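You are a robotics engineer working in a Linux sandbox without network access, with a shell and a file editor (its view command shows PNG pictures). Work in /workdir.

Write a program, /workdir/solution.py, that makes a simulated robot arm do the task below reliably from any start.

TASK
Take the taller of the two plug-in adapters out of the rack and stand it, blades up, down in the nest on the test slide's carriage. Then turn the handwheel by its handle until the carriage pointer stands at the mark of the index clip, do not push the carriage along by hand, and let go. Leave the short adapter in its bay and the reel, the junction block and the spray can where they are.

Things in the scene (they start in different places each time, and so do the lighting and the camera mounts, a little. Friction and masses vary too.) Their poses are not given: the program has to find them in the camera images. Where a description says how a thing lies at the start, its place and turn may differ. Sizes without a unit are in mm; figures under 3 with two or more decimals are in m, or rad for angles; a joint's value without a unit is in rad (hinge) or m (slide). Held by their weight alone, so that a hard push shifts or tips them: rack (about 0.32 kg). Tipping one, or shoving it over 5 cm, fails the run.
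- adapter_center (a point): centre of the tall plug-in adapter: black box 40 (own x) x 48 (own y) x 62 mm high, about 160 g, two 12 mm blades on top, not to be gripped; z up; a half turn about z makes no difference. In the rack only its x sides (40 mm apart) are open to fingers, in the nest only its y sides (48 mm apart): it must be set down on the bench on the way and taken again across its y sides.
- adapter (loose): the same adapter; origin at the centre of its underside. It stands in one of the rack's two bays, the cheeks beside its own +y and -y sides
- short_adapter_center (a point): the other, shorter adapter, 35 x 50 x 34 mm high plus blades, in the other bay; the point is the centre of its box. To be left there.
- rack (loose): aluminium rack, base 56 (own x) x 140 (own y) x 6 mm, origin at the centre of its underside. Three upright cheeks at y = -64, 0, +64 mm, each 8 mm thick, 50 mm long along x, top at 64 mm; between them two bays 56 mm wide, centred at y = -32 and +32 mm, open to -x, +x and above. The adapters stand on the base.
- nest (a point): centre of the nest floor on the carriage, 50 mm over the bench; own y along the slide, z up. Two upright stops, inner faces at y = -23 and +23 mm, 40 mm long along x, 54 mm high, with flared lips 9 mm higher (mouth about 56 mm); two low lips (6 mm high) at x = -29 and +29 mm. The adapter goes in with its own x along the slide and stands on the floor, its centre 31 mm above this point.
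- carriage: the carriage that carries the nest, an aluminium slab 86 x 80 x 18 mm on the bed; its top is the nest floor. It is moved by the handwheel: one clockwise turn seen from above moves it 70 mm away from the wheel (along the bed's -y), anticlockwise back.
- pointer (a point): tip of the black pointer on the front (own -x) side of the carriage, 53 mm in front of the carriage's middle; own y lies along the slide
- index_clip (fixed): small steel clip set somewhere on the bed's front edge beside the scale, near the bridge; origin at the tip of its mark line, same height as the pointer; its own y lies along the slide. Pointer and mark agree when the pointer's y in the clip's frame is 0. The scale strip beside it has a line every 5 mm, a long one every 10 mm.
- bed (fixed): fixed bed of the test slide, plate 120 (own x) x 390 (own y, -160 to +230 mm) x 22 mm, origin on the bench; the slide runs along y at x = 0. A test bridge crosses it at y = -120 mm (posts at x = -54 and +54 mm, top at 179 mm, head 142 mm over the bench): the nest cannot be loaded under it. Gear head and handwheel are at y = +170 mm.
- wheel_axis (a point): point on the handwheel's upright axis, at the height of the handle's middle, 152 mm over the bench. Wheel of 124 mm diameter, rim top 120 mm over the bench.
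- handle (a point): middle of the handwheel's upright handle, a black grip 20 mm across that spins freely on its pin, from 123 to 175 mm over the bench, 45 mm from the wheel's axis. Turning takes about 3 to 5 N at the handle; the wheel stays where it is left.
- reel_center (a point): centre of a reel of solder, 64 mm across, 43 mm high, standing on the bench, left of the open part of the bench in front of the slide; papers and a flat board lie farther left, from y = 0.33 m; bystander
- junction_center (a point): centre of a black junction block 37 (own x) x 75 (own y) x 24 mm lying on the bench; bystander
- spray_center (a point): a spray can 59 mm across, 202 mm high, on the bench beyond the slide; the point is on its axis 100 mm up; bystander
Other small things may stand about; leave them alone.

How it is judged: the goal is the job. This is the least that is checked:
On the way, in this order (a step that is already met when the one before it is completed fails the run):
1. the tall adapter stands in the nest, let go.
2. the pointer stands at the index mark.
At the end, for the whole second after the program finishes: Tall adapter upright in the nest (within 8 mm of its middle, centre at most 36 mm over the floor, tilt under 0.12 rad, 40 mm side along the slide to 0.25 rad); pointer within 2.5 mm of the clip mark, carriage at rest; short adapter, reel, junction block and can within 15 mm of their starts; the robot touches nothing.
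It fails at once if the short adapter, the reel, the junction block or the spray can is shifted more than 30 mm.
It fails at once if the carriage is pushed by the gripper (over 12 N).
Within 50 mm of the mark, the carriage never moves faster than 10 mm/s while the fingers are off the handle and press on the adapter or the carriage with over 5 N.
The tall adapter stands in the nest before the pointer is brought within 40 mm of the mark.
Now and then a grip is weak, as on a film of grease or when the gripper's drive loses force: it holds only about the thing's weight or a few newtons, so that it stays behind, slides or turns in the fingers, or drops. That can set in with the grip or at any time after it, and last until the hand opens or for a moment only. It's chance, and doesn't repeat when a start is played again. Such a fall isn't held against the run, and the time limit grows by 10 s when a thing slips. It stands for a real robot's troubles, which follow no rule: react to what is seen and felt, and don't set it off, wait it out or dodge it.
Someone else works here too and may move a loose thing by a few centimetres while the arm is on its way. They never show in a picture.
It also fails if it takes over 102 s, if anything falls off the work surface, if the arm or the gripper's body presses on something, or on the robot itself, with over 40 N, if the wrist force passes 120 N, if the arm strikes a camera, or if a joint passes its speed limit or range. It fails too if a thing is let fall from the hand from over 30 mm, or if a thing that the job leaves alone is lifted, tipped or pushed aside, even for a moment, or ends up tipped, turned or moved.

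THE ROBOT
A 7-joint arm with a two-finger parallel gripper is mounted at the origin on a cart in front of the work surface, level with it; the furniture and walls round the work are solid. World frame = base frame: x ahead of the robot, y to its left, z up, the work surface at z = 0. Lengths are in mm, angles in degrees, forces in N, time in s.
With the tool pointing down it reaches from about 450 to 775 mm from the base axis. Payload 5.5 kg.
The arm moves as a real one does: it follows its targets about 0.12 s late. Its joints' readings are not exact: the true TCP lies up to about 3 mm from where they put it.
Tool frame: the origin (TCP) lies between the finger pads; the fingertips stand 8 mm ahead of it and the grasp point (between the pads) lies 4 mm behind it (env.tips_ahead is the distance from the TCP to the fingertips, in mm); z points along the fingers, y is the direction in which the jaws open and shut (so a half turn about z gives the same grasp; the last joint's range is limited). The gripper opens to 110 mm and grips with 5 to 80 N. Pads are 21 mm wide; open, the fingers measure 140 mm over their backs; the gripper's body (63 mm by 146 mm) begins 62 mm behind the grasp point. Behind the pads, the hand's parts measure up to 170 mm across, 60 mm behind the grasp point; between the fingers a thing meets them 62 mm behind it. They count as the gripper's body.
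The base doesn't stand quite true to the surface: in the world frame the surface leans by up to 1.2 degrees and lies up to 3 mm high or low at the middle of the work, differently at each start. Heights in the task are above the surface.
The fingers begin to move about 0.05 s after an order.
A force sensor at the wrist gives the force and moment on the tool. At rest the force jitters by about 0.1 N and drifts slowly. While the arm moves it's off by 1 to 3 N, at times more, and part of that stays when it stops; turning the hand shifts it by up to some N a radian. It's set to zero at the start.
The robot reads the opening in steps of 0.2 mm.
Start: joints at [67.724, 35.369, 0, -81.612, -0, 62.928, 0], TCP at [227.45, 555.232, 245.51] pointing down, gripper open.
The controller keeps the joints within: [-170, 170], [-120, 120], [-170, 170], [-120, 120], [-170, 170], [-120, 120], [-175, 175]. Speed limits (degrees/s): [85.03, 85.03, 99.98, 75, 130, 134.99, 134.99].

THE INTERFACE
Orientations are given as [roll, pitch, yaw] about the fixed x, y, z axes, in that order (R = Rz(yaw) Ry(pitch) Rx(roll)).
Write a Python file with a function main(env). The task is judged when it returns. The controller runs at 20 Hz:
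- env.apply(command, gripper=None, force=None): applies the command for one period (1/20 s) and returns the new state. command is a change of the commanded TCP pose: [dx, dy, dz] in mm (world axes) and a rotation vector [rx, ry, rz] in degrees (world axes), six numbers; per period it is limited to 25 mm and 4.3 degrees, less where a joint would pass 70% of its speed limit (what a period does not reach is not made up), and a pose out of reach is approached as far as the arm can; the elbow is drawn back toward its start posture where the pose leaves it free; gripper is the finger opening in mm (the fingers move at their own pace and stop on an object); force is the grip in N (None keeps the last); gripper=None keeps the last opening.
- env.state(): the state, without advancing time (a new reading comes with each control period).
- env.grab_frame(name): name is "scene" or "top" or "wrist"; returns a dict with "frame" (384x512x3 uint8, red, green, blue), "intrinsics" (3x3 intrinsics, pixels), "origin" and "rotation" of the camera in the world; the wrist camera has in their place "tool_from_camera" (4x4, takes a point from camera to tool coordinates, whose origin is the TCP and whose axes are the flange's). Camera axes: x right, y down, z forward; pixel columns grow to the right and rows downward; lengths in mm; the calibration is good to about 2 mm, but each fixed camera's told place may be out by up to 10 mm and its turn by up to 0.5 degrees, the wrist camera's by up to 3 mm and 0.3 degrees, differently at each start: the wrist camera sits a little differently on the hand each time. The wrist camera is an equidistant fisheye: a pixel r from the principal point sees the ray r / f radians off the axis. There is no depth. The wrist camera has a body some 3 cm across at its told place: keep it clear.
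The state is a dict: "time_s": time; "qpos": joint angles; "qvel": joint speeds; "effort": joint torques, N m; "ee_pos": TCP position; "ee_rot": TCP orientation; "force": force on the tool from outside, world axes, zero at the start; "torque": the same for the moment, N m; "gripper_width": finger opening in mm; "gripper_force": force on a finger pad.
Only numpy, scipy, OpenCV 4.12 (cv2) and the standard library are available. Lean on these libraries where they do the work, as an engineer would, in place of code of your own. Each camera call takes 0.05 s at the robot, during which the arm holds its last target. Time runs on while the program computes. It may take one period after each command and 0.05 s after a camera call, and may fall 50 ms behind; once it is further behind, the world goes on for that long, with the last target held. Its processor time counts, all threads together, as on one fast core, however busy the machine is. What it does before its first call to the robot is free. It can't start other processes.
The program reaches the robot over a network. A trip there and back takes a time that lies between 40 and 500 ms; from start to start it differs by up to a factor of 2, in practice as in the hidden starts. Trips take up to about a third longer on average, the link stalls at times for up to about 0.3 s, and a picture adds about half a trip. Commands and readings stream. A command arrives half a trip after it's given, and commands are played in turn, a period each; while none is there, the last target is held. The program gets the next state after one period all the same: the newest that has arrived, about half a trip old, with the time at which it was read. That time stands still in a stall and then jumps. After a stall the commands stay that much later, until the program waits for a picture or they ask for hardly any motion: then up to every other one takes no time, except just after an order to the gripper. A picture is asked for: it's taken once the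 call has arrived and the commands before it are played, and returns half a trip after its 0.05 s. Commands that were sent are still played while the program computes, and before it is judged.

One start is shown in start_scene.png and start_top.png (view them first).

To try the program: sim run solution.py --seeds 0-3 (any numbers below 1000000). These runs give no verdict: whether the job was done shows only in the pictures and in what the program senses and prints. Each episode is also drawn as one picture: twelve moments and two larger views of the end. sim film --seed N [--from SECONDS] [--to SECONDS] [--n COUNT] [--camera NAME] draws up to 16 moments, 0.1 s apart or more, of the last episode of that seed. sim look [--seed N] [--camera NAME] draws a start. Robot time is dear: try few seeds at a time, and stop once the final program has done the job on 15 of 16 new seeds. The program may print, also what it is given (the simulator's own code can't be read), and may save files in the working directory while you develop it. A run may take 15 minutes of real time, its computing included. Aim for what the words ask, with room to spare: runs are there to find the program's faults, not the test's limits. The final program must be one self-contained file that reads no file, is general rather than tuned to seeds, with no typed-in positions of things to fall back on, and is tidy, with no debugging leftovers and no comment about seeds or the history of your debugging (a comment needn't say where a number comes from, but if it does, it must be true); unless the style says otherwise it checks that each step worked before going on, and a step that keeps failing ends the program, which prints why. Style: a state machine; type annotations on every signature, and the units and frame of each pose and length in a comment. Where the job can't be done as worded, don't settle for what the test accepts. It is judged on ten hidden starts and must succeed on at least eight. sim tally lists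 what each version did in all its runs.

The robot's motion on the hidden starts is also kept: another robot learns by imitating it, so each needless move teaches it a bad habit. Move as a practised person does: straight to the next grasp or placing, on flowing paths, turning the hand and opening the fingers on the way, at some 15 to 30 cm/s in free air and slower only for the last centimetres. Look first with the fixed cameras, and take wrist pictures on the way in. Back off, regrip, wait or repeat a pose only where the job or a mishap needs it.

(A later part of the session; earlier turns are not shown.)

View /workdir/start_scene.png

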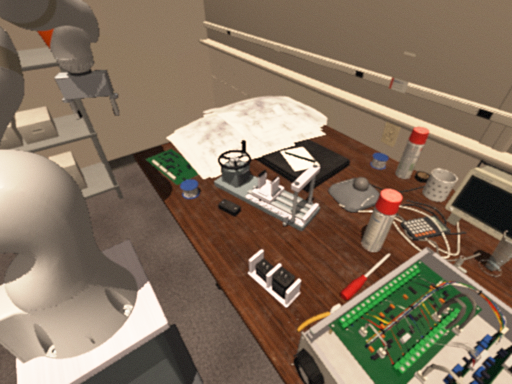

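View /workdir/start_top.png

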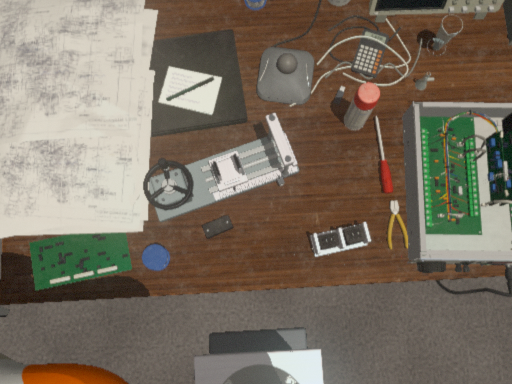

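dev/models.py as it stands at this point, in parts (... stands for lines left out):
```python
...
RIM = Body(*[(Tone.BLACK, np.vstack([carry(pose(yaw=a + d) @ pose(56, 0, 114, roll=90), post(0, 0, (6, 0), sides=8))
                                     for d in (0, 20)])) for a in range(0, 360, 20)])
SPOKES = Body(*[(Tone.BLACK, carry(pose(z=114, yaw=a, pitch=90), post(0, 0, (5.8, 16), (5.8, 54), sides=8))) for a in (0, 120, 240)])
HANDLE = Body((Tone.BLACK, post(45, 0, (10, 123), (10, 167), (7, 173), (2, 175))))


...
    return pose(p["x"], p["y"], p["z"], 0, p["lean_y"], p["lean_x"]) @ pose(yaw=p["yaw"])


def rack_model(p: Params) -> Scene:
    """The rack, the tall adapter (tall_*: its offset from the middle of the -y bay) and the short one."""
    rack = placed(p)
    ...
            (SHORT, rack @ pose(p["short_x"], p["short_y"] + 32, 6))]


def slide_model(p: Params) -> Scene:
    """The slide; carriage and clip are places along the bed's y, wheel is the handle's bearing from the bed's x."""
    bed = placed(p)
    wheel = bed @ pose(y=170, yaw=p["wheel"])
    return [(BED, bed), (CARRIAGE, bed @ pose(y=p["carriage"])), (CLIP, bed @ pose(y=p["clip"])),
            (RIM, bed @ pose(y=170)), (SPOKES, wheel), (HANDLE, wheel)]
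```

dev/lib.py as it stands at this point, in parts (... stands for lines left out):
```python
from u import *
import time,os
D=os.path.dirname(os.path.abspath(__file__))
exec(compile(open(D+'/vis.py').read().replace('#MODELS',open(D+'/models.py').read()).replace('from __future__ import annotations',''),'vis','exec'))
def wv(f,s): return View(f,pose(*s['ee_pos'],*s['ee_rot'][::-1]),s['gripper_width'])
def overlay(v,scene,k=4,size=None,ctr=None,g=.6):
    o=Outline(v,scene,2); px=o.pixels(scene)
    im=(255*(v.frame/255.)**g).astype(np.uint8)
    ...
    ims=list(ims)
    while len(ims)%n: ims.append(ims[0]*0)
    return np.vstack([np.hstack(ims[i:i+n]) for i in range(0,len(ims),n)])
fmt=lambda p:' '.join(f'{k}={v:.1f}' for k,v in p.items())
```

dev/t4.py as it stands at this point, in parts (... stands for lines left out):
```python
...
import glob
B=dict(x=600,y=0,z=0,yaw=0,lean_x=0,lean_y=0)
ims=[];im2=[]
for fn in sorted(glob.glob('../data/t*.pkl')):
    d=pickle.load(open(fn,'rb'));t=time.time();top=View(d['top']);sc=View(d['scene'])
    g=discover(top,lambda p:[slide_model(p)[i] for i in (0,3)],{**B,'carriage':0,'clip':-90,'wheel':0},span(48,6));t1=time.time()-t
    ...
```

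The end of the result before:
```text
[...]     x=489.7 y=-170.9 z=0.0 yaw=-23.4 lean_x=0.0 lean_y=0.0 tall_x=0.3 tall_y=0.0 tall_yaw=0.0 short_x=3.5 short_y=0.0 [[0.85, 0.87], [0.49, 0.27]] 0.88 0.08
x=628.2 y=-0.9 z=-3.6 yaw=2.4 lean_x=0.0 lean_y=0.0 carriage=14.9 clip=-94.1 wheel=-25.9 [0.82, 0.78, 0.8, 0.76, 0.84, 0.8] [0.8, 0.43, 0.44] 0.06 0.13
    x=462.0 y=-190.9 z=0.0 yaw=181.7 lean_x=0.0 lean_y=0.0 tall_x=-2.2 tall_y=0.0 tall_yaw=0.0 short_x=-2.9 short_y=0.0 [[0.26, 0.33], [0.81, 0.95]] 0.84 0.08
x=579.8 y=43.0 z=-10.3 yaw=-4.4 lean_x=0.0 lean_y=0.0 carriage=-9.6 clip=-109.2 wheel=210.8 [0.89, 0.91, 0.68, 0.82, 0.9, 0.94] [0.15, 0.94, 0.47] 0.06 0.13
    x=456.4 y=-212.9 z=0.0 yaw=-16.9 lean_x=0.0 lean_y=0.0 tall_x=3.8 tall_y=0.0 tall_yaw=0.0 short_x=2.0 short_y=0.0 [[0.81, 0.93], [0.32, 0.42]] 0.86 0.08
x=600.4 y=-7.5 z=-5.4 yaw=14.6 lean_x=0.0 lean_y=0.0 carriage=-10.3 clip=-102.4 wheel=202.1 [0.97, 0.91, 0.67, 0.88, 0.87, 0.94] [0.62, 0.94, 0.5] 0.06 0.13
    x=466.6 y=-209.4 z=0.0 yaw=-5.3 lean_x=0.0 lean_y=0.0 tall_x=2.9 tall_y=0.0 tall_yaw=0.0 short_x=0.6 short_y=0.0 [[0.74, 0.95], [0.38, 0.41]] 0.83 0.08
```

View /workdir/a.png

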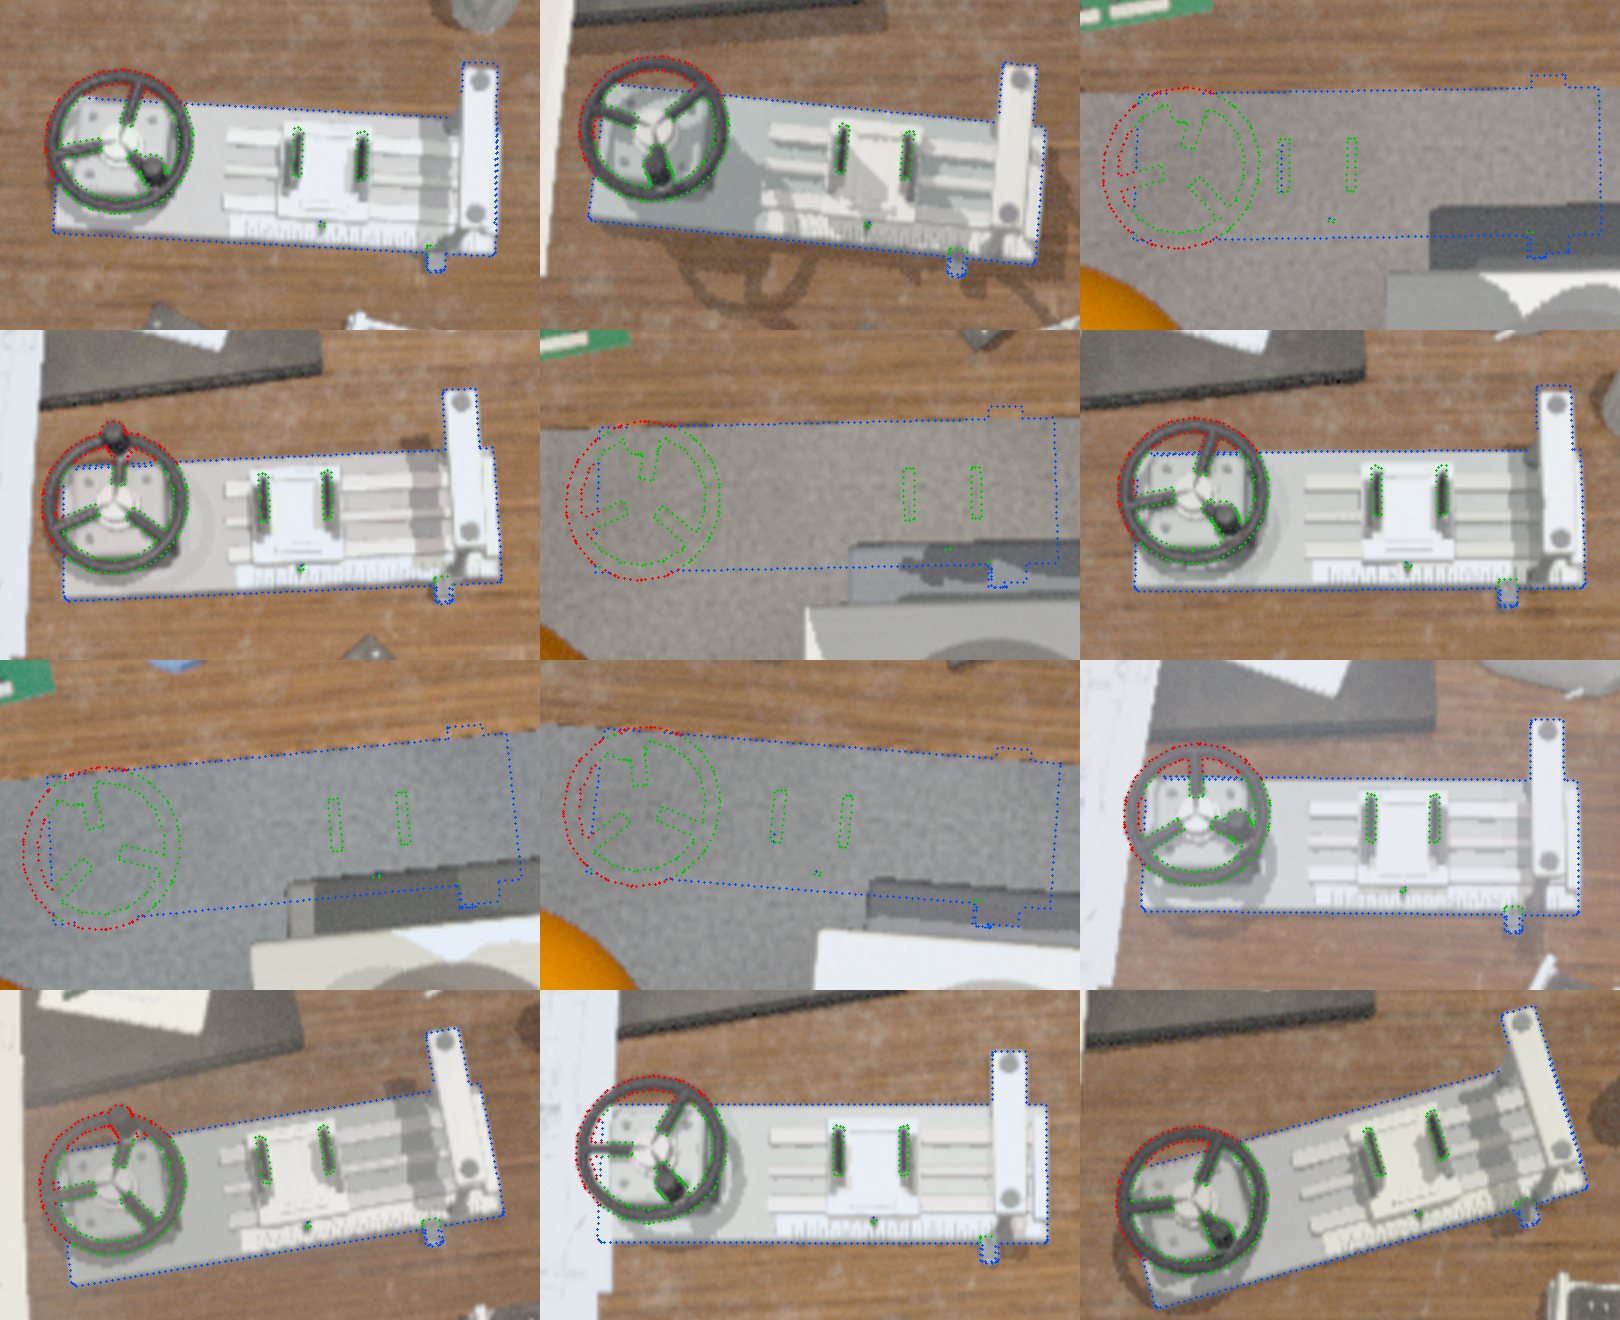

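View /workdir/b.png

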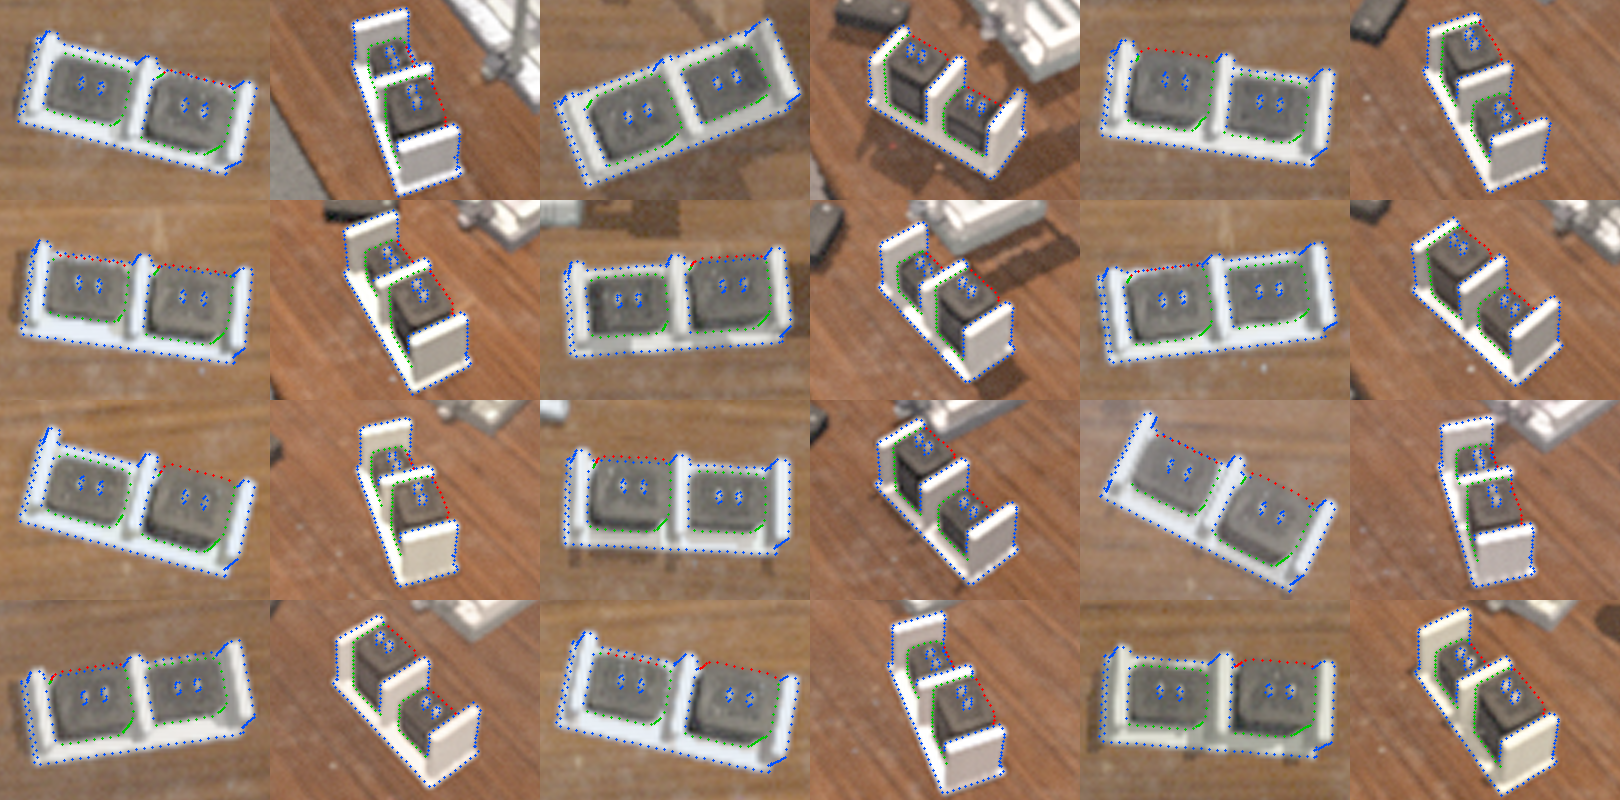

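```bash
cd /workdir/dev; python3 - <<'E'
s=open('vis.py').read()
i=s.index('def discover');j=s.index('def span')
s=s[:i]+'''def discover(view: View, model: Model, guess: Params, yaws: Iterable[float]) -> list[Params]:
    """Match drawings of a model at the given yaws (degrees) to the top picture; places in reach, best first."""
    colours = {Tone.BENCH: (20, 120), Tone.LIGHT: (170, 120), Tone.BLACK: (50, 40), Tone.STEEL: (90, 100)}
    picture = cv2.pyrDown(np.minimum(np.moveaxis(view.channels, 0, -1), np.float32([190, 120])))
    places = view.on_plane(2.0 * np.moveaxis(np.indices(picture.shape[:2])[::-1], 0, -1), guess["z"])
    radius = np.hypot(places[..., 0], places[..., 1])
    in_reach = ((radius > REACH[0] - 90) & (radius < REACH[1])).astype(np.uint8)
    origin = view.project(placed(guess)[:3, 3])
    found = []
    for yaw in yaws:
        shapes = [(view.project(points), tone) for points, tone in solids(model({**guess, "yaw": yaw}))]
        corners = np.vstack([pixels for pixels, _ in shapes])
        left, up = np.ceil((origin - corners.min(0)) / 2 + 2).astype(int)  # the origin in the halved drawing
        corner = origin - 2 * np.array([left, up])
        drawing = np.full((*(corners.max(0) + 4 - corner).astype(int)[::-1], 2), colours[Tone.BENCH], np.float32)
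        for pixels, tone in shapes:
            if tone in colours:
                cv2.fillConvexPoly(drawing, cv2.convexHull((pixels - corner).round().astype(np.int32)), colours[tone])
        scores = cv2.matchTemplate(picture, cv2.pyrDown(drawing), cv2.TM_CCOEFF_NORMED)
        _, score, _, (column, row) = cv2.minMaxLoc(scores, in_reach[up:up + len(scores), left:left + scores.shape[1]])
        x, y, _ = places[row + up, column + left]
        found.append((score, {**guess, "x": x, "y": y, "yaw": yaw}))
    return [params for _, params in sorted(found, key=lambda item: -item[0])]


'''+s[j:]
open('vis.py','w').write(s)
m=open('models.py').read()
m=m.replace('''def rack_model''','''def solids(scene: Scene) -> list[tuple[Array, Tone]]:
    """All parts of a scene as world vertices (mm) and tone, the lowest top first."""
    parts = [(carry(at, vertices), tone) for body, at in scene for tone, vertices in zip(body.tones, body.vertices)]
    return sorted(parts, key=lambda part: part[0][:, 2].max())


def bed_model(p: Params) -> Scene:
    """The parts of the slide that look the same however it is set."""
    return [(BED, placed(p)), (RIM, placed(p) @ pose(y=WHEEL_Y))]


def adapter_model(p: Params) -> Scene:
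    """The tall adapter standing by itself."""
    return [(TALL, placed(p))]


def rack_model''').replace('y=170','y=WHEEL_Y').replace('post(45, 0','post(CRANK, 0')
open('models.py','w').write(m)

head='''"""Load the tall adapter into the test slide's nest and crank the carriage to the index mark.

Lengths are in mm, angles in degrees, forces in N and times in s. The world frame is the robot's
base frame. A pose is a 4x4 world-from-thing transform. A station is a world pose of the TCP
written as [x, y, z, yaw, pitch]: the hand points down, its jaws open along the yaw's y axis.

Things are found by fitting the outlines of simple solid models to the pictures: first in the
top camera, then in one wrist picture on the way in to each grasp or placing.
"""
'''
consts='''
PERIOD = 0.05  # s
REACH = (450.0, 775.0)  # mm from the base axis, hand pointing down
NEST_FLOOR, NEST_MOUTH = 50.0, 113.0  # mm over the bench
WHEEL_Y = 170.0  # mm along the bed's y to the wheel's axis
CRANK = 45.0  # mm from the wheel's axis to the handle
LEAD = 70.0  # mm of carriage travel along the bed's +y per anticlockwise turn
GRIP_HEIGHT = 40.0  # mm from the adapter's underside up to the TCP
HANDLE_HEIGHT = 152.0  # mm from the bench up to the TCP while cranking
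OPEN = 80.0  # mm between the pads; enough to turn the hand round the standing adapter
ADAPTER_GRIP, HANDLE_GRIP = 20.0, 20.0  # N
FAST, NEAR, CREEP = 280.0, 70.0, 12.0  # mm/s: in free air, for the last centimetres, feeling for contact
TURN_RATE = 72.0  # degrees/s of the hand
CRANK_SPEED = 130.0  # mm/s of the handle
ACCELERATION = 700.0  # mm/s^2
MARK_TOLERANCE = 1.5  # mm between pointer and mark that is left as it is
'''
s=open('vis.py').read().replace('#MODELS',m).replace('cv2.setNumThreads(1)\n','cv2.setNumThreads(1)\n'+consts)
s=s.replace('from dataclasses import dataclass','from collections import Counter\nfrom dataclasses import dataclass').replace('from scipy.spatial.transform','from scipy.spatial.distance import cdist\nfrom scipy.spatial.transform').replace('from __future__ import annotations\n\n','')
open('../solution.py','w').write(head+s)
E
cat >> ../solution.py <<'E'


def best(fits: Iterable[Fit], *bodies: int) -> Fit:
    """The fit whose outline (of the given bodies, or of all) the picture confirms most."""
    return max(fits, key=lambda fit: fit.support(*bodies))


def find_slide(top: View) -> Fit:
    """The slide with its carriage, clip and handle in the top picture."""
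    drawn_at = dict(x=np.mean(REACH), y=0, z=0, yaw=0, lean_x=0, lean_y=0, carriage=0, clip=-95, wheel=0)
    near = dict(x=span(15, 3), y=span(15, 3), yaw=span(5, 1))
    p = best(refine(top, bed_model, scan(top, bed_model, guess, near), dict(x=10, y=10, yaw=5), (3, 2))
             for guess in discover(top, bed_model, drawn_at, span(48, 6))[:3]).params
    p = scan(top, slide_model, p, dict(carriage=span(70, 2)), Slide.CARRIAGE)
    p = scan(top, slide_model, p, dict(clip=span(30, 2)), Slide.CLIP)
    return refine(top, slide_model, find_handle(top, slide_model, p), dict(x=5, y=5, z=5, yaw=3, carriage=5, clip=5, wheel=5), (2, 2))


def find_handle(view: View, model: Model, p: Params) -> Params:
    """The wheel's bearing, when nothing is known of it: first the spokes, then which one has the handle."""
    turned = [scan(view, model, {**p, "wheel": wheel}, dict(wheel=span(20, 4)), Slide.SPOKES) for wheel in (0, 40, 80)]
    p = best((refine(view, model, guess, dict(wheel=5), (3,)) for guess in turned), Slide.SPOKES).params
    return best((refine(view, model, {**p, "wheel": p["wheel"] + spoke}, dict(wheel=2), (2,)) for spoke in (0, 120, 240)),
                Slide.HANDLE).params


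def find_rack(top: View) -> Fit:
    """The rack in the top picture, turned so that the tall adapter is in the model's -y bay."""
    drawn_at = dict(x=REACH[0], y=0, z=0, yaw=0, lean_x=0, lean_y=0, tall_x=0, tall_y=0, tall_yaw=0, short_x=0, short_y=0)
    near = dict(x=span(10, 2), y=span(10, 2), yaw=span(8, 2))
    guesses = [{**guess, "yaw": guess["yaw"] + half}
               for guess in discover(top, rack_model, drawn_at, range(-90, 90, 10))[:2] for half in (0, 180)]
    return best(refine(top, rack_model, scan(top, rack_model, guess, near), dict(x=5, y=5, yaw=5, tall_x=2, short_x=2), (2, 2))
                for guess in guesses)


# ---------------------------------------------------------------- planning

CELL = 6.0  # mm, side of a cell of the bench map
GRID = np.moveaxis(np.mgrid[250:850:CELL, -500:500:CELL], 0, -1)  # world x, y (mm) of each cell


def find_clutter(top: View, known: Scene) -> Array:
    """Heights (mm) on the bench map of whatever is neither bare wood nor a known thing.

    Dark things count as low, like the junction block, and the rest as high as the reel.
    """
    pixels = top.project(np.dstack([GRID, np.full(GRID.shape[:2], 10.0)])).astype(np.float32)
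    colour = cv2.remap(cv2.blur(top.frame, (2, 2)), pixels, None, cv2.INTER_LINEAR).astype(float) + 1
    hue = colour / colour.sum(2, keepdims=True)
    wooden = (hue[..., 0] > hue[..., 1] + 0.02) & (hue[..., 1] > hue[..., 2])
    wood = np.median(hue[wooden], 0)
    strange = np.linalg.norm(hue - wood, axis=2) > 0.6 * np.linalg.norm(wood - 1 / 3)
    explained = np.zeros(top.frame.shape[:2], np.uint8)
    for points, _ in solids(known):
        cv2.fillConvexPoly(explained, cv2.convexHull(top.project(points).round().astype(np.int32)), 1)
    strange &= cv2.remap(cv2.dilate(explained, np.ones((7, 7))), pixels, None, cv2.INTER_NEAREST) == 0
    _, blobs = cv2.connectedComponents(cv2.morphologyEx(strange.astype(np.uint8), cv2.MORPH_OPEN, np.ones((2, 2))))
    brightness = np.bincount(blobs.ravel(), colour.max(2).ravel()) / np.bincount(blobs.ravel())
    return np.where(blobs > 0, np.where(brightness < np.median(colour[wooden][:, 0]), 24.0, 45.0)[blobs], 0)


def obstacle_tops(clutter: Array, known: Scene) -> Array:
    """World points (mm) on top of everything that stands on the bench."""
    heights = np.zeros(clutter.shape, np.float32)
    for points, _ in solids(known):
        cells = ((points[:, 1::-1] - GRID[0, 0, ::-1]) / CELL).round().astype(np.int32)
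        cv2.fillConvexPoly(heights, cv2.convexHull(cells), float(points[:, 2].max()))
    heights = np.maximum(heights, clutter)
    return np.column_stack([GRID[heights > 0], heights[heights > 0]])


# The hand as upright cylinders round the TCP: (radius, height of the underside over the TCP), mm
EMPTY_HAND = ((57.0, -8.0), (90.0, 64.0), (96.0, 112.0))
LOADED_HAND = ((31.0, -GRIP_HEIGHT), (42.0, -8.0), *EMPTY_HAND[1:])


def route(start: Array, goal: Array, tops: Array, hand: Sequence[tuple[float, float]]) -> list[Array]:
    """Stations from start to goal: straight, but bent round the base and arched over what is in the way."""
    share = np.linspace(0, 1, 25)
    line = start + share[:, None] * (goal - start)
    radius = np.linalg.norm(line[:, :2], axis=1)
    bend = np.max((min(REACH[0] - 15, radius[0], radius[-1]) - radius[1:-1]) / np.sin(np.pi * share[1:-1]))
    line[:, :2] *= (1 + max(bend, 0) * np.sin(np.pi * share) / radius)[:, None]
    distance = cdist(line[:, :2], tops[:, :2])
    needed = np.max([np.where(distance < wide + 8, tops[:, 2] - low + 12, 0).max(1) for wide, low in hand], axis=0)
    line[1:-1, 2] = np.maximum(line[1:-1, 2], needed[1:-1])
    profile = np.vstack([np.column_stack([share, line[:, 2]]), [0.5, -100]])
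    arch = np.sort(ConvexHull(profile).vertices)[:-1]
    line[:, 2] = np.interp(share, share[arch], line[arch, 2])
    return list(line[np.union1d(arch, [6, 12, 18] if bend > 0 else arch)[1:]])


def choose_spot(tops: Array, bed: Array, start: Array, goal: Array) -> tuple[Array, float]:
    """Free place in front of the slide, on the way from start to goal, for turning the hand round the adapter.

    Returns its world x, y and the room (mm) that is left round the hand there.
    """
    spots = GRID[::2, ::2].reshape(-1, 2)
    radius = np.linalg.norm(spots, axis=1)
    across, along = ((spots - bed[:2, 3]) @ bed[:2, :2]).T
    spots = spots[(radius > REACH[0] - 25) & (across < -90) & (across > -260) & (np.abs(along) < 240)]
    distance = cdist(spots, tops[:, :2])
    room = np.min([np.where(tops[:, 2] > GRIP_HEIGHT + low - 6, distance - wide, np.inf).min(1)
                   for wide, low in (LOADED_HAND[0], *EMPTY_HAND)], axis=0)
    way = np.linalg.norm(spots - start[:2], axis=1) + np.linalg.norm(spots - goal[:2], axis=1)
    choice = np.argmin(way - 15 * np.minimum(room, 25))
    return spots[choice], float(room[choice])


def hand_yaw(yaw: float, place: Array, preferred: float) -> float:
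    """Of the two hand yaws (degrees) that give the same grasp, the one nearer the preferred that the last joint allows."""
    middle = np.degrees(np.arctan2(place[1], place[0])) - 180
    return nearest_turn(yaw, np.clip(preferred, middle - 72, middle + 72), 180)


def heading(thing: Array) -> float:
    """Yaw (degrees) of a pose's x axis in the world."""
    return float(np.degrees(np.arctan2(thing[1, 0], thing[0, 0])))


def station(place: Array, yaw: float, pitch: float = 0) -> Array:
    """A station from a world point (mm) and the hand's yaw and pitch (degrees)."""
    return np.array([*place, yaw, pitch])


def raised(at: Array, height: float) -> Array:
    """The station that lies height (mm) higher."""
    return at + [0, 0, height, 0, 0]


def tool_pose(at: Array) -> Array:
    """World pose of the TCP at a station. Close to the base the hand leans just enough to spare the elbow's range."""
    tool_length, shoulder_height, shortest_arm = 275.5, 360.0, 420.0  # mm
    tool = pose(*at[:3], at[3], at[4], 180)
    wrist = tool[:3, 3] - tool_length * tool[:3, 2]
    radius = np.hypot(*wrist[:2])
    lack = np.sqrt(max(shortest_arm ** 2 - (wrist[2] - shoulder_height) ** 2, 0)) - radius
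    if lack > 0:
        tool[:3, :3] = Rotation.from_rotvec(np.array([-wrist[1], wrist[0], 0]) / radius * lack / tool_length).as_matrix() @ tool[:3, :3]
    return tool


def timed_path(start: Array, legs: Sequence[tuple[Array, float]], blend: float = 22) -> Array:
    """One station per period along legs of (station, speed in mm/s), corners rounded over blend (mm), from rest to rest."""
    scale = np.array([1, 1, 1, 2, 2])  # mm that one unit of each coordinate counts for
    corners, speeds = [start * scale], []
    for at, speed in legs:
        if np.linalg.norm(at * scale - corners[-1]) > 0.05:
            corners.append(at * scale)
            speeds.append(speed)
    if not speeds:
        return start[None]
    ends = np.concatenate([[0], np.cumsum(np.linalg.norm(np.diff(corners, axis=0), axis=1))])
    along = np.linspace(0, ends[-1], max(int(ends[-1]), 8) + 1)
    line = np.column_stack([np.interp(along, ends, column) for column in np.array(corners).T])
    width = min(int(blend / along[1] / 2), len(along) - 1)
    padded = np.pad(line, ((width, width), (0, 0)), "reflect", reflect_type="odd")
    line = uniform_filter1d(padded, 2 * width + 1, axis=0)[width:width + len(along)]
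    rate = np.gradient(line, along, axis=0)
    limit = np.minimum.reduce([
        np.array(speeds)[np.clip(np.searchsorted(ends, along) - 1, 0, len(speeds) - 1)] / (np.linalg.norm(rate[:, :3], axis=1) + 1e-6),
        TURN_RATE * scale[3] / (np.linalg.norm(rate[:, 3:], axis=1) + 1e-6),
        np.sqrt(1.5 * ACCELERATION / (np.linalg.norm(np.gradient(rate, along, axis=0), axis=1) + 1e-6))])
    samples = timed(along, limit)
    return np.column_stack([np.interp(samples, along, column) for column in line.T]) / scale


def timed(along: Array, limit: Array) -> Array:
    """Distance (mm) covered after each period on a path with these speed limits (mm/s), from rest to rest."""
    squared = np.concatenate([[0], limit[1:-1] ** 2, [0]])
    ramp = 2 * ACCELERATION * along
    squared = np.minimum(np.minimum.accumulate(squared - ramp) + ramp, np.minimum.accumulate((squared + ramp)[::-1])[::-1] - ramp)
    speed = np.sqrt(np.maximum(squared, 0))
    clock = np.concatenate([[0], np.cumsum(2 * np.diff(along) / (speed[1:] + speed[:-1]))])
    return np.interp(np.linspace(0, clock[-1], int(np.ceil(clock[-1] / PERIOD)) + 1)[1:], clock, along)


# ---------------------------------------------------------------- the arm

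Watch = Callable[[], bool]  # true when a move has to stop


class Arm:
    """Streams stations to the robot and keeps its latest readings."""

    def __init__(self, env: Any) -> None:
        self.env = env
        self.state = env.state()
        self.opening, self.grip = OPEN, ADAPTER_GRIP  # mm, N: what the gripper is told
        self.command = self.tool  # world pose that the TCP is told
        self.at = station(self.command[:3, 3], heading(self.command))  # the same as a station

    @property
    def tool(self) -> Array:
        """World pose of the TCP, as last read."""
        return pose(*self.state["ee_pos"], *self.state["ee_rot"][::-1])

    @property
    def width(self) -> float:
        """Finger opening (mm), as last read."""
        return self.state["gripper_width"]

    def step(self, at: Array) -> None:
        """Command a station for one period."""
        target = tool_pose(at)
        turn = Rotation.from_matrix(target[:3, :3] @ self.command[:3, :3].T).as_rotvec(degrees=True)
        self.state = self.env.apply([*(target[:3, 3] - self.command[:3, 3]), *turn], self.opening, self.grip)
        self.at, self.command = at, target

    def move(self, legs: Sequence[tuple[Array, float]], watch: Watch = lambda: False) -> bool:
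        """Flow along legs of (station, speed in mm/s). Brakes and returns False if the watch fires."""
        for at in timed_path(self.at, legs):
            stride = at - self.at
            self.step(at)
            if watch():
                for share in (0.6, 0.25) if np.linalg.norm(stride[:3]) > NEAR * PERIOD * 1.1 else ():
                    self.step(self.at + share * stride)
                return False
        return True

    def wait(self, done: Watch, longest: float) -> bool:
        """Hold still until done, for at most longest (s)."""
        for _ in range(round(longest / PERIOD)):
            self.step(self.at)
            if done():
                return True
        return False

    def settle(self) -> None:
        """Wait for the arm to stop, and take over its pose if the controller cut a move short."""
        self.wait(lambda: np.abs(self.state["qvel"]).max() < 0.5, 1.0)
        if np.linalg.norm(self.tool[:3, 3] - self.command[:3, 3]) > 3:
            self.command = self.tool
            self.at = station(self.command[:3, 3], nearest_turn(heading(self.command), self.at[3], 360), self.at[4])

    def look(self) -> View:
        """A wrist picture, taken as the arm comes to rest."""
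        self.step(self.at)
        shot = self.env.grab_frame("wrist")
        self.state = self.env.state()
        if np.linalg.norm(self.tool[:3, 3] - self.command[:3, 3]) > 3:
            self.settle()
            shot = self.env.grab_frame("wrist")
        return View(shot, self.tool, self.width)

    def close(self, width: float, force: float) -> bool:
        """Grip with a force (N); true if the fingers come to rest on something of this width (mm)."""
        self.opening, self.grip = 0.0, force
        widths = [self.width]

        def closed() -> bool:
            widths.append(self.width)
            return self.state["gripper_force"] > 0.3 * force and abs(widths[-1] - widths[-2]) < 0.5 or self.width < 2

        self.wait(closed, 1.6)
        return abs(self.width - width) < 3

    def release(self) -> None:
        """Open the fingers and wait until they are seen to part."""
        start, self.opening = self.width, OPEN
        self.wait(lambda: self.width > min(start + 4, OPEN - 2), 1.5)

    def pushed(self, force: float) -> Watch:
        """A watch for the force on the tool changing by more than this (N) from now."""
        before = np.array(self.state["force"])
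        return lambda: np.linalg.norm(self.state["force"] - before) > force

    def lost(self, width: float) -> bool:
        """Whether the fingers no longer hold a thing of this width (mm)."""
        return abs(self.width - width) > 4

    def touch_down(self, legs: Sequence[tuple[Array, float]], rest: Array, doubt: float, width: float) -> bool:
        """Carry a thing of this width along the legs and lower it until it stands, at rest give or take doubt (mm)."""
        lifts: list[float] = []
        heights: list[float] = []

        def landed() -> bool:
            lifts.append(self.state["force"][2])
            heights.append(self.state["ee_pos"][2])
            return len(lifts) > 6 and lifts[-1] - np.median(lifts[-14:-3]) > (3.0 if heights[-1] < rest[2] + doubt else 7.0)

        legs = [*legs, (raised(rest, doubt), NEAR), (raised(rest, -doubt - 6), CREEP)]
        if self.move(legs, lambda: self.lost(width) or landed()) or self.lost(width):
            return False
        self.move([(raised(self.at, heights[-1] - self.at[2]), NEAR)])
        return True


# ---------------------------------------------------------------- the job

class State(Enum):
    SURVEY = auto()
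    TAKE_FROM_RACK = auto()
    SET_DOWN = auto()
    TAKE_FROM_BENCH = auto()
    LOAD_NEST = auto()
    READ_SLIDE = auto()
    CRANK = auto()
    CHECK_MARK = auto()
    SEARCH = auto()
    DONE = auto()


class Stuck(Exception):
    """The job cannot go on."""


class Job:
    """The state machine. Each state is a method that returns the next state."""

    def __init__(self, env: Any) -> None:
        self.env = env
        self.arm = Arm(env)
        self.rack: Params = {}
        self.slide: Params = {}
        self.slide_from_top: Params = {}  # the slide as the top camera places it
        self.clutter = np.zeros(GRID.shape[:2])
        self.adapter = np.eye(4)  # world pose in which the adapter was last seen or left
        self.in_hand = np.eye(4)  # pose of the held adapter in the tool frame

    def run(self) -> None:
        state, visits = State.SURVEY, Counter()
        while state is not State.DONE:
            visits[state] += 1
            if visits[state] > 5:
                raise Stuck(f"{state.name} keeps failing")
            print(f"{self.arm.state['time_s']:5.1f} s  {state.name}")
            state = getattr(self, state.name.lower())()

    def fixtures(self) -> Scene:
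        """The slide, the rack and the short adapter."""
        rack, _, short = rack_model(self.rack)
        return [*slide_model(self.slide), rack, short]

    def way(self, start: Array, goal: Array, hand: Sequence[tuple[float, float]] = EMPTY_HAND) -> list[tuple[Array, float]]:
        """Legs through free air between two stations."""
        return [(at, FAST) for at in route(start, goal, obstacle_tops(self.clutter, self.fixtures()), hand)]

    def on_slide(self, x: float, y: float, z: float) -> Array:
        """The station at a point (mm) of the bed's frame, jaws across the slide and the camera toward the wheel."""
        return station(carry(placed(self.slide), [x, y, z]), self.slide["yaw"] - 90)

    def grasp_station(self, across: str) -> Array:
        """The station that grips the standing adapter across its "x" or "y" sides."""
        place = carry(self.adapter, [0, 0, GRIP_HEIGHT])
        return station(place, hand_yaw(heading(self.adapter) + (90 if across == "x" else 0), place, self.slide["yaw"] - 90))

    def grasp(self, legs: Sequence[tuple[Array, float]], width: float) -> bool:
        """Go in along the legs and grip the adapter; on a bump or a wrong width, let go."""
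        if self.arm.move(legs, self.arm.pushed(9)) and self.arm.close(width, ADAPTER_GRIP):
            self.in_hand = np.linalg.inv(self.arm.tool) @ self.adapter
            return True
        print("the grasp missed")
        self.arm.release()
        return False

    def survey(self) -> State:
        """Find everything with the top camera."""
        top = View(self.env.grab_frame("top"))
        slide, rack = find_slide(top), find_rack(top)
        if min(slide.support(), rack.support()) < 0.5:
            print("the slide or the rack is not to be seen")
            return State.SURVEY
        self.slide_from_top = slide.params
        self.slide, self.rack = {**slide.params, "z": 0}, rack.params
        self.clutter = find_clutter(top, slide_model(slide.params) + rack_model(self.rack))
        return State.TAKE_FROM_RACK

    def take_from_rack(self) -> State:
        """Look at the rack from just above it and grip the tall adapter across its x sides."""
        self.adapter = rack_model(self.rack)[1][1]
        above = raised(self.grasp_station("x"), 70)
        self.arm.move(self.way(self.arm.at, above))
        view = self.arm.look()
        guess = scan(view, rack_model, self.rack, dict(x=span(56, 4), y=span(56, 4), yaw=span(15, 5)))
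        guess = scan(view, rack_model, guess, dict(x=span(10, 2), y=span(10, 2), yaw=span(6, 2)))
        fit = refine(view, rack_model, guess, dict(x=8, y=8, z=4, yaw=5, lean_x=0.4, lean_y=0.4, tall_x=4, tall_y=2,
                                                   tall_yaw=2, short_x=4, short_y=2), (7, 4, 2))
        if min(fit.support(0), fit.support(1)) < 0.5:
            print("the adapter is not where it was")
            return State.SEARCH
        self.rack = fit.params
        self.adapter = rack_model(self.rack)[1][1]
        grip = self.grasp_station("x")
        if self.grasp([(raised(grip, 45), FAST), (raised(grip, 25), FAST), (grip, NEAR)], 40):
            return State.SET_DOWN
        self.arm.move([(raised(self.arm.at, above[2] - self.arm.at[2]), FAST)])
        return State.TAKE_FROM_RACK

    def set_down(self) -> State:
        """Stand the adapter on the bench as it has to stand in the nest, and turn the open hand round it."""
        nest = self.on_slide(0, self.slide["carriage"], NEST_FLOOR)
        spot, room = choose_spot(obstacle_tops(self.clutter, self.fixtures()), placed(self.slide), self.arm.at, nest)
        if room < 0:
            raise Stuck("there is no room on the bench to change the grip")
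        rest = station([*spot, self.rack["z"] + GRIP_HEIGHT], nest[3] - 90)
        clear = raised(self.arm.at, 74)
        legs = [(raised(self.arm.at, 20), 2 * NEAR), (clear, FAST), *self.way(clear, raised(rest, 30), LOADED_HAND)]
        if not self.arm.touch_down(legs, rest, 5, 40):
            return State.SEARCH
        self.adapter = self.arm.command @ self.in_hand
        self.arm.release()
        self.arm.move([(self.grasp_station("y"), NEAR)], self.arm.pushed(14))
        return State.TAKE_FROM_BENCH

    def take_from_bench(self) -> State:
        """Grip the standing adapter across its y sides."""
        view = self.arm.look()
        x, y, z = self.adapter[:3, 3]
        guess = dict(x=x, y=y, z=z, yaw=heading(self.adapter), lean_x=0, lean_y=0)
        guess = scan(view, adapter_model, guess, dict(x=span(14, 2), y=span(14, 2), yaw=span(12, 4)))
        fit = refine(view, adapter_model, guess, dict(x=8, y=8, z=2, yaw=8), (8, 4, 2))
        if fit.support() < 0.45:
            print("the adapter is not where it was")
            return State.SEARCH
        self.adapter = placed(fit.params)
        grip = self.grasp_station("y")
        close_enough = np.abs(grip - self.arm.at).max() < 4
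        return State.LOAD_NEST if self.grasp([] if close_enough else [(grip, NEAR)], 48) else State.SEARCH

    def load_nest(self) -> State:
        """Carry the adapter to the nest, see how both lie, lower it in and let go."""
        lifted = raised(self.arm.at, 20)
        beside = self.on_slide(-45, self.slide["carriage"] - 10, NEST_MOUTH + GRIP_HEIGHT + 18)
        if not self.arm.move([(lifted, 2 * NEAR), *self.way(lifted, beside, LOADED_HAND)], lambda: self.arm.lost(48)):
            return State.SEARCH
        view, tool = self.arm.look(), self.arm.tool
        held = tool @ self.in_hand
        gripped = pose(*tool[:3, 3], heading(tool))  # at the TCP, z up, jaws along y
        offset = carry(np.linalg.inv(gripped), held[:3, 3])

        def model(p: Params) -> Scene:
            return [*slide_model(p), (TALL, gripped @ pose(pitch=p["held_pitch"]) @ pose(p["held_x"], p["held_y"], p["held_z"]))]

        guess = {**self.slide, "held_x": offset[0], "held_y": 0, "held_z": offset[2], "held_pitch": 0}
        guess = scan(view, model, guess, dict(x=span(21, 1.5), y=span(21, 1.5)), Slide.CARRIAGE, Slide.BED, Slide.RIM)
        guess = scan(view, model, guess, dict(held_x=span(8, 2), held_z=span(24, 2), held_pitch=span(12, 4)), Slide.ADAPTER)
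        fit = refine(view, model, guess, dict(x=6, y=6, z=4, yaw=1, lean_x=0.5, lean_y=0.5, carriage=1, clip=1, wheel=3,
                                              held_x=3, held_y=2, held_z=3, held_pitch=2), (6, 4, 2))
        if min(fit.support(Slide.CARRIAGE), fit.support(Slide.ADAPTER)) < 0.4:
            raise Stuck("the nest or the held adapter is not to be seen")
        p = self.slide = fit.params
        rest = self.on_slide(-p["held_y"], p["carriage"] + p["held_x"], NEST_FLOOR - p["held_z"])
        mouth = NEST_MOUTH - NEST_FLOOR
        if not self.arm.touch_down([(raised(rest, mouth + 16), FAST), (raised(rest, mouth - 15), NEAR), (raised(rest, 15), 1.5 * NEAR)], rest, 3, 48):
            return State.SEARCH
        self.arm.release()
        return State.READ_SLIDE

    def read_slide(self) -> State:
        """On the way up to the handle, see that the adapter is seated and how far the pointer is from the mark."""
        up = raised(self.arm.at, 45)
        self.arm.move([(up, FAST), *self.way(up, self.on_slide(-20, max(self.slide["carriage"], 0) + 40, 195))])
        view = self.arm.look()
        guess = {**self.slide, "seat_x": 0, "seat_y": 0, "seat_z": 0}
        fit = refine(view, loaded_slide_model, guess, dict(x=3, y=3, z=3, yaw=1, lean_x=0.4, lean_y=0.4, carriage=3, clip=3, wheel=5,
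                                                           seat_x=3, seat_y=2, seat_z=2), (5, 3, 2))
        if fit.support(Slide.ADAPTER) < 0.4 or fit.params["seat_z"] > 4:
            print("the adapter is not seated")
            return State.SEARCH
        self.slide = fit.params
        return State.DONE if abs(self.slide["clip"] - self.slide["carriage"]) < MARK_TOLERANCE else State.CRANK

    def handle_station(self, wheel: float) -> Array:
        """The station that holds the handle when the wheel has this bearing (degrees)."""
        return self.on_slide(CRANK * np.cos(np.radians(wheel)), WHEEL_Y + CRANK * np.sin(np.radians(wheel)), HANDLE_HEIGHT)

    def crank(self) -> State:
        """Grip the handle and lead it round until the pointer is due at the mark."""
        start = self.slide["wheel"]
        grip = self.handle_station(start)
        self.arm.opening = 56.0
        self.arm.move([(raised(grip, 48), FAST), (raised(grip, 22), FAST), (grip, NEAR)])
        self.arm.close(20, HANDLE_GRIP)
        sweep = (self.slide["clip"] - self.slide["carriage"]) / LEAD * 360
        along = np.linspace(0, np.radians(abs(sweep)) * CRANK, 200)
        for covered in timed(along, np.full(len(along), CRANK_SPEED)):
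            self.arm.step(self.handle_station(start + sweep * covered / along[-1]))
        self.slide = {**self.slide, "wheel": start + sweep, "carriage": self.slide["clip"]}
        self.arm.wait(lambda: False, 0.1)
        self.arm.release()
        self.arm.move([(raised(self.arm.at, 55), FAST)])
        return State.CHECK_MARK

    def check_mark(self) -> State:
        top = View(self.env.grab_frame("top"))
        return State.DONE

    def search(self) -> State:
        self.arm.release()
        self.arm.move([(raised(self.arm.at, 200 - self.arm.at[2]), FAST)])
        self.arm.look()
        raise Stuck("lost")


def main(env: Any) -> None:
    try:
        Job(env).run()
        print("done")
    except Stuck as reason:
        print(f"stopped: {reason}")
E
cd ..; python3 - <<'E'
s=open('solution.py').read()
s=s.replace("from scipy.optimize","from scipy.ndimage import uniform_filter1d\nfrom scipy.optimize")
s=s.replace("grid: dict[str, Array], body: Optional[int] = None) -> Params:","grid: dict[str, Array], *bodies: int) -> Params:")
s=s.replace("use = np.flatnonzero((outline.body == body) | (body is None))","use = np.flatnonzero(np.isin(outline.body, bodies) | (not bodies))")
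s=s.replace("def slide_model(",'''class Slide(IntEnum):
    """The order of the bodies in the slide's models."""
    BED = 0
    CARRIAGE = 1
    CLIP = 2
    RIM = 3
    SPOKES = 4
    HANDLE = 5
    ADAPTER = 6


def slide_model(''')
s=s.replace('''(SPOKES, wheel), (HANDLE, wheel)]
''','''(SPOKES, wheel), (HANDLE, wheel)]


def loaded_slide_model(p: Params) -> Scene:
    """The slide with the adapter in its nest (seat_*: its offset from the middle of the nest's floor, bed axes)."""
    seat = pose(p["seat_x"], p["carriage"] + p["seat_y"], NEST_FLOOR + p["seat_z"], 90)
    return [*slide_model(p), (TALL, placed(p) @ seat)]

''')
open('solution.py','w').write(s)
E
cat > dev/lib.py <<'E'
from u import *
import time,os,sys,glob
sys.path.insert(0,'/workdir')
from solution import *
import solution as S
def wv(f,s): return View(f,pose(*s['ee_pos'],*s['ee_rot'][::-1]),s['gripper_width'])
def overlay(v,scene,k=4,size=None,ctr=None,g=.6):
    o=Outline(v,scene,2); px=o.pixels(scene)
    im=(255*(v.frame/255.)**g).astype(np.uint8)
    im=cv2.resize(im,None,fx=k,fy=k,interpolation=cv2.INTER_CUBIC)
    for p,c,s in zip(px,o.channel,o.sign[:,0]):
        cv2.circle(im,tuple(int(round(a)) for a in (p+.5)*k-.5),1 if k>1.6 else 0,(255,0,0) if c else ((0,220,0) if s>0 else (0,80,255)),-1)
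    if size:
        c=(px.min(0)+px.max(0))/2 if ctr is None else v.project(np.array(ctr,float))
        x0=int(np.clip(c[0]*k-size[0]/2,0,im.shape[1]-size[0]));y0=int(np.clip(c[1]*k-size[1]/2,0,im.shape[0]-size[1]))
        im=im[y0:y0+size[1],x0:x0+size[0]]
    return im
def tile(ims,n):
    ims=list(ims)
    while len(ims)%n: ims.append(ims[0]*0)
    return np.vstack([np.hstack(ims[i:i+n]) for i in range(0,len(ims),n)])
fmt=lambda p:' '.join(f'{k}={v:.1f}' for k,v in p.items())
E
cat > dev/t5.py <<'E'
from lib import *
ims=[]
class E:
    def __init__(s,d): s.d=d
    def grab_frame(s,n): return s.d[n]
    def state(s): return dict(ee_pos=np.array([227.45,555.2,245.5]),ee_rot=np.array([180,0,-112.3]),time_s=0)
for fn in sorted(glob.glob('../data/t*.pkl'))+['../data/c0.pkl']+sorted(glob.glob('../data/x*.pkl')):
    d=pickle.load(open(fn,'rb'));t=time.time();j=Job(E(d));st=j.survey();t=time.time()-t;top=View(d['top'])
    j.adapter=rack_model(j.rack)[1][1];g=j.grasp_station('x');nest=j.on_slide(0,j.slide['carriage'],50)
    tops=obstacle_tops(j.clutter,j.fixtures());spot,room=choose_spot(tops,placed(j.slide),g,nest)
    rest=station([*spot,40],nest[3]-90)
    a=timed_path(j.arm.at,j.way(j.arm.at,raised(g,70)));b=timed_path(raised(g,74),j.way(raised(g,74),raised(rest,30),LOADED_HAND))
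    c=timed_path(raised(rest,20),j.way(raised(rest,20),j.on_slide(-45,j.slide['carriage']-10,171),LOADED_HAND))
    print(st.name,round(t,2),fmt(j.slide),g,np.hypot(*g[:2]).round(),spot,round(room),len(a),len(b),len(c),b[:,2].max().round(),c[:,2].max().round())
    im=top.frame.copy()
    m=j.clutter>0
    for p,h in zip(GRID[m],j.clutter[m]):
        u=top.project(np.array([*p,10.])).astype(int)
        if 0<=u[0]<512 and 0<=u[1]<384: im[u[1],u[0]]=(255,0,255) if h>30 else (0,255,255)
    for path in (a,b,c):
        cv2.polylines(im,[top.project(path[:,:3]*[1,1,0]).astype(np.int32)],False,(0,255,0))
    cv2.circle(im,tuple(top.project(np.array([*spot,0])).astype(int)),22,(255,255,0))
    ims.append(im[90:320,100:450])
save('../a.png',tile(ims,4))
E
cd dev; OMP_NUM_THREADS=1 python3 t5.py
```

View /workdir/a.png

```text
TAKE_FROM_RACK 0.29 x=556.7 y=-75.5 z=0.0 yaw=-2.3 lean_x=0.0 lean_y=0.0 carriage=-5.7 clip=-107.5 wheel=224.0 [ 382.81 -198.64   46.   -103.67    0.  ] 431.0 [430. -32.] 15 69 31 31 127.0 171.0
TAKE_FROM_RACK 0.26 x=577.8 y=-5.9 z=0.0 yaw=-4.8 lean_x=0.0 lean_y=0.0 carriage=-12.1 clip=-92.5 wheel=196.4 [ 393.41 -116.17   46.    -68.32    0.  ] 410.0 [418. 100.] 29 61 39 32 120.0 171.0
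the slide or the rack is not to be seen
Traceback (most recent call last):
  File "/workdir/dev/t5.py", line 9, in <module>
    j.adapter=rack_model(j.rack)[1][1];g=j.grasp_station('x');nest=j.on_slide(0,j.slide['carriage'],50)
              ~~~~~~~~~~^^^^^^^^
  File "/workdir/solution.py", line 181, in rack_model
    rack = placed(p)
  File "/workdir/solution.py", line 160, in placed
    return pose(p["x"], p["y"], p["z"], 0, p["lean_y"], p["lean_x"]) @ pose(yaw=p["yaw"])
                ~^^^^^
KeyError: 'x'
```

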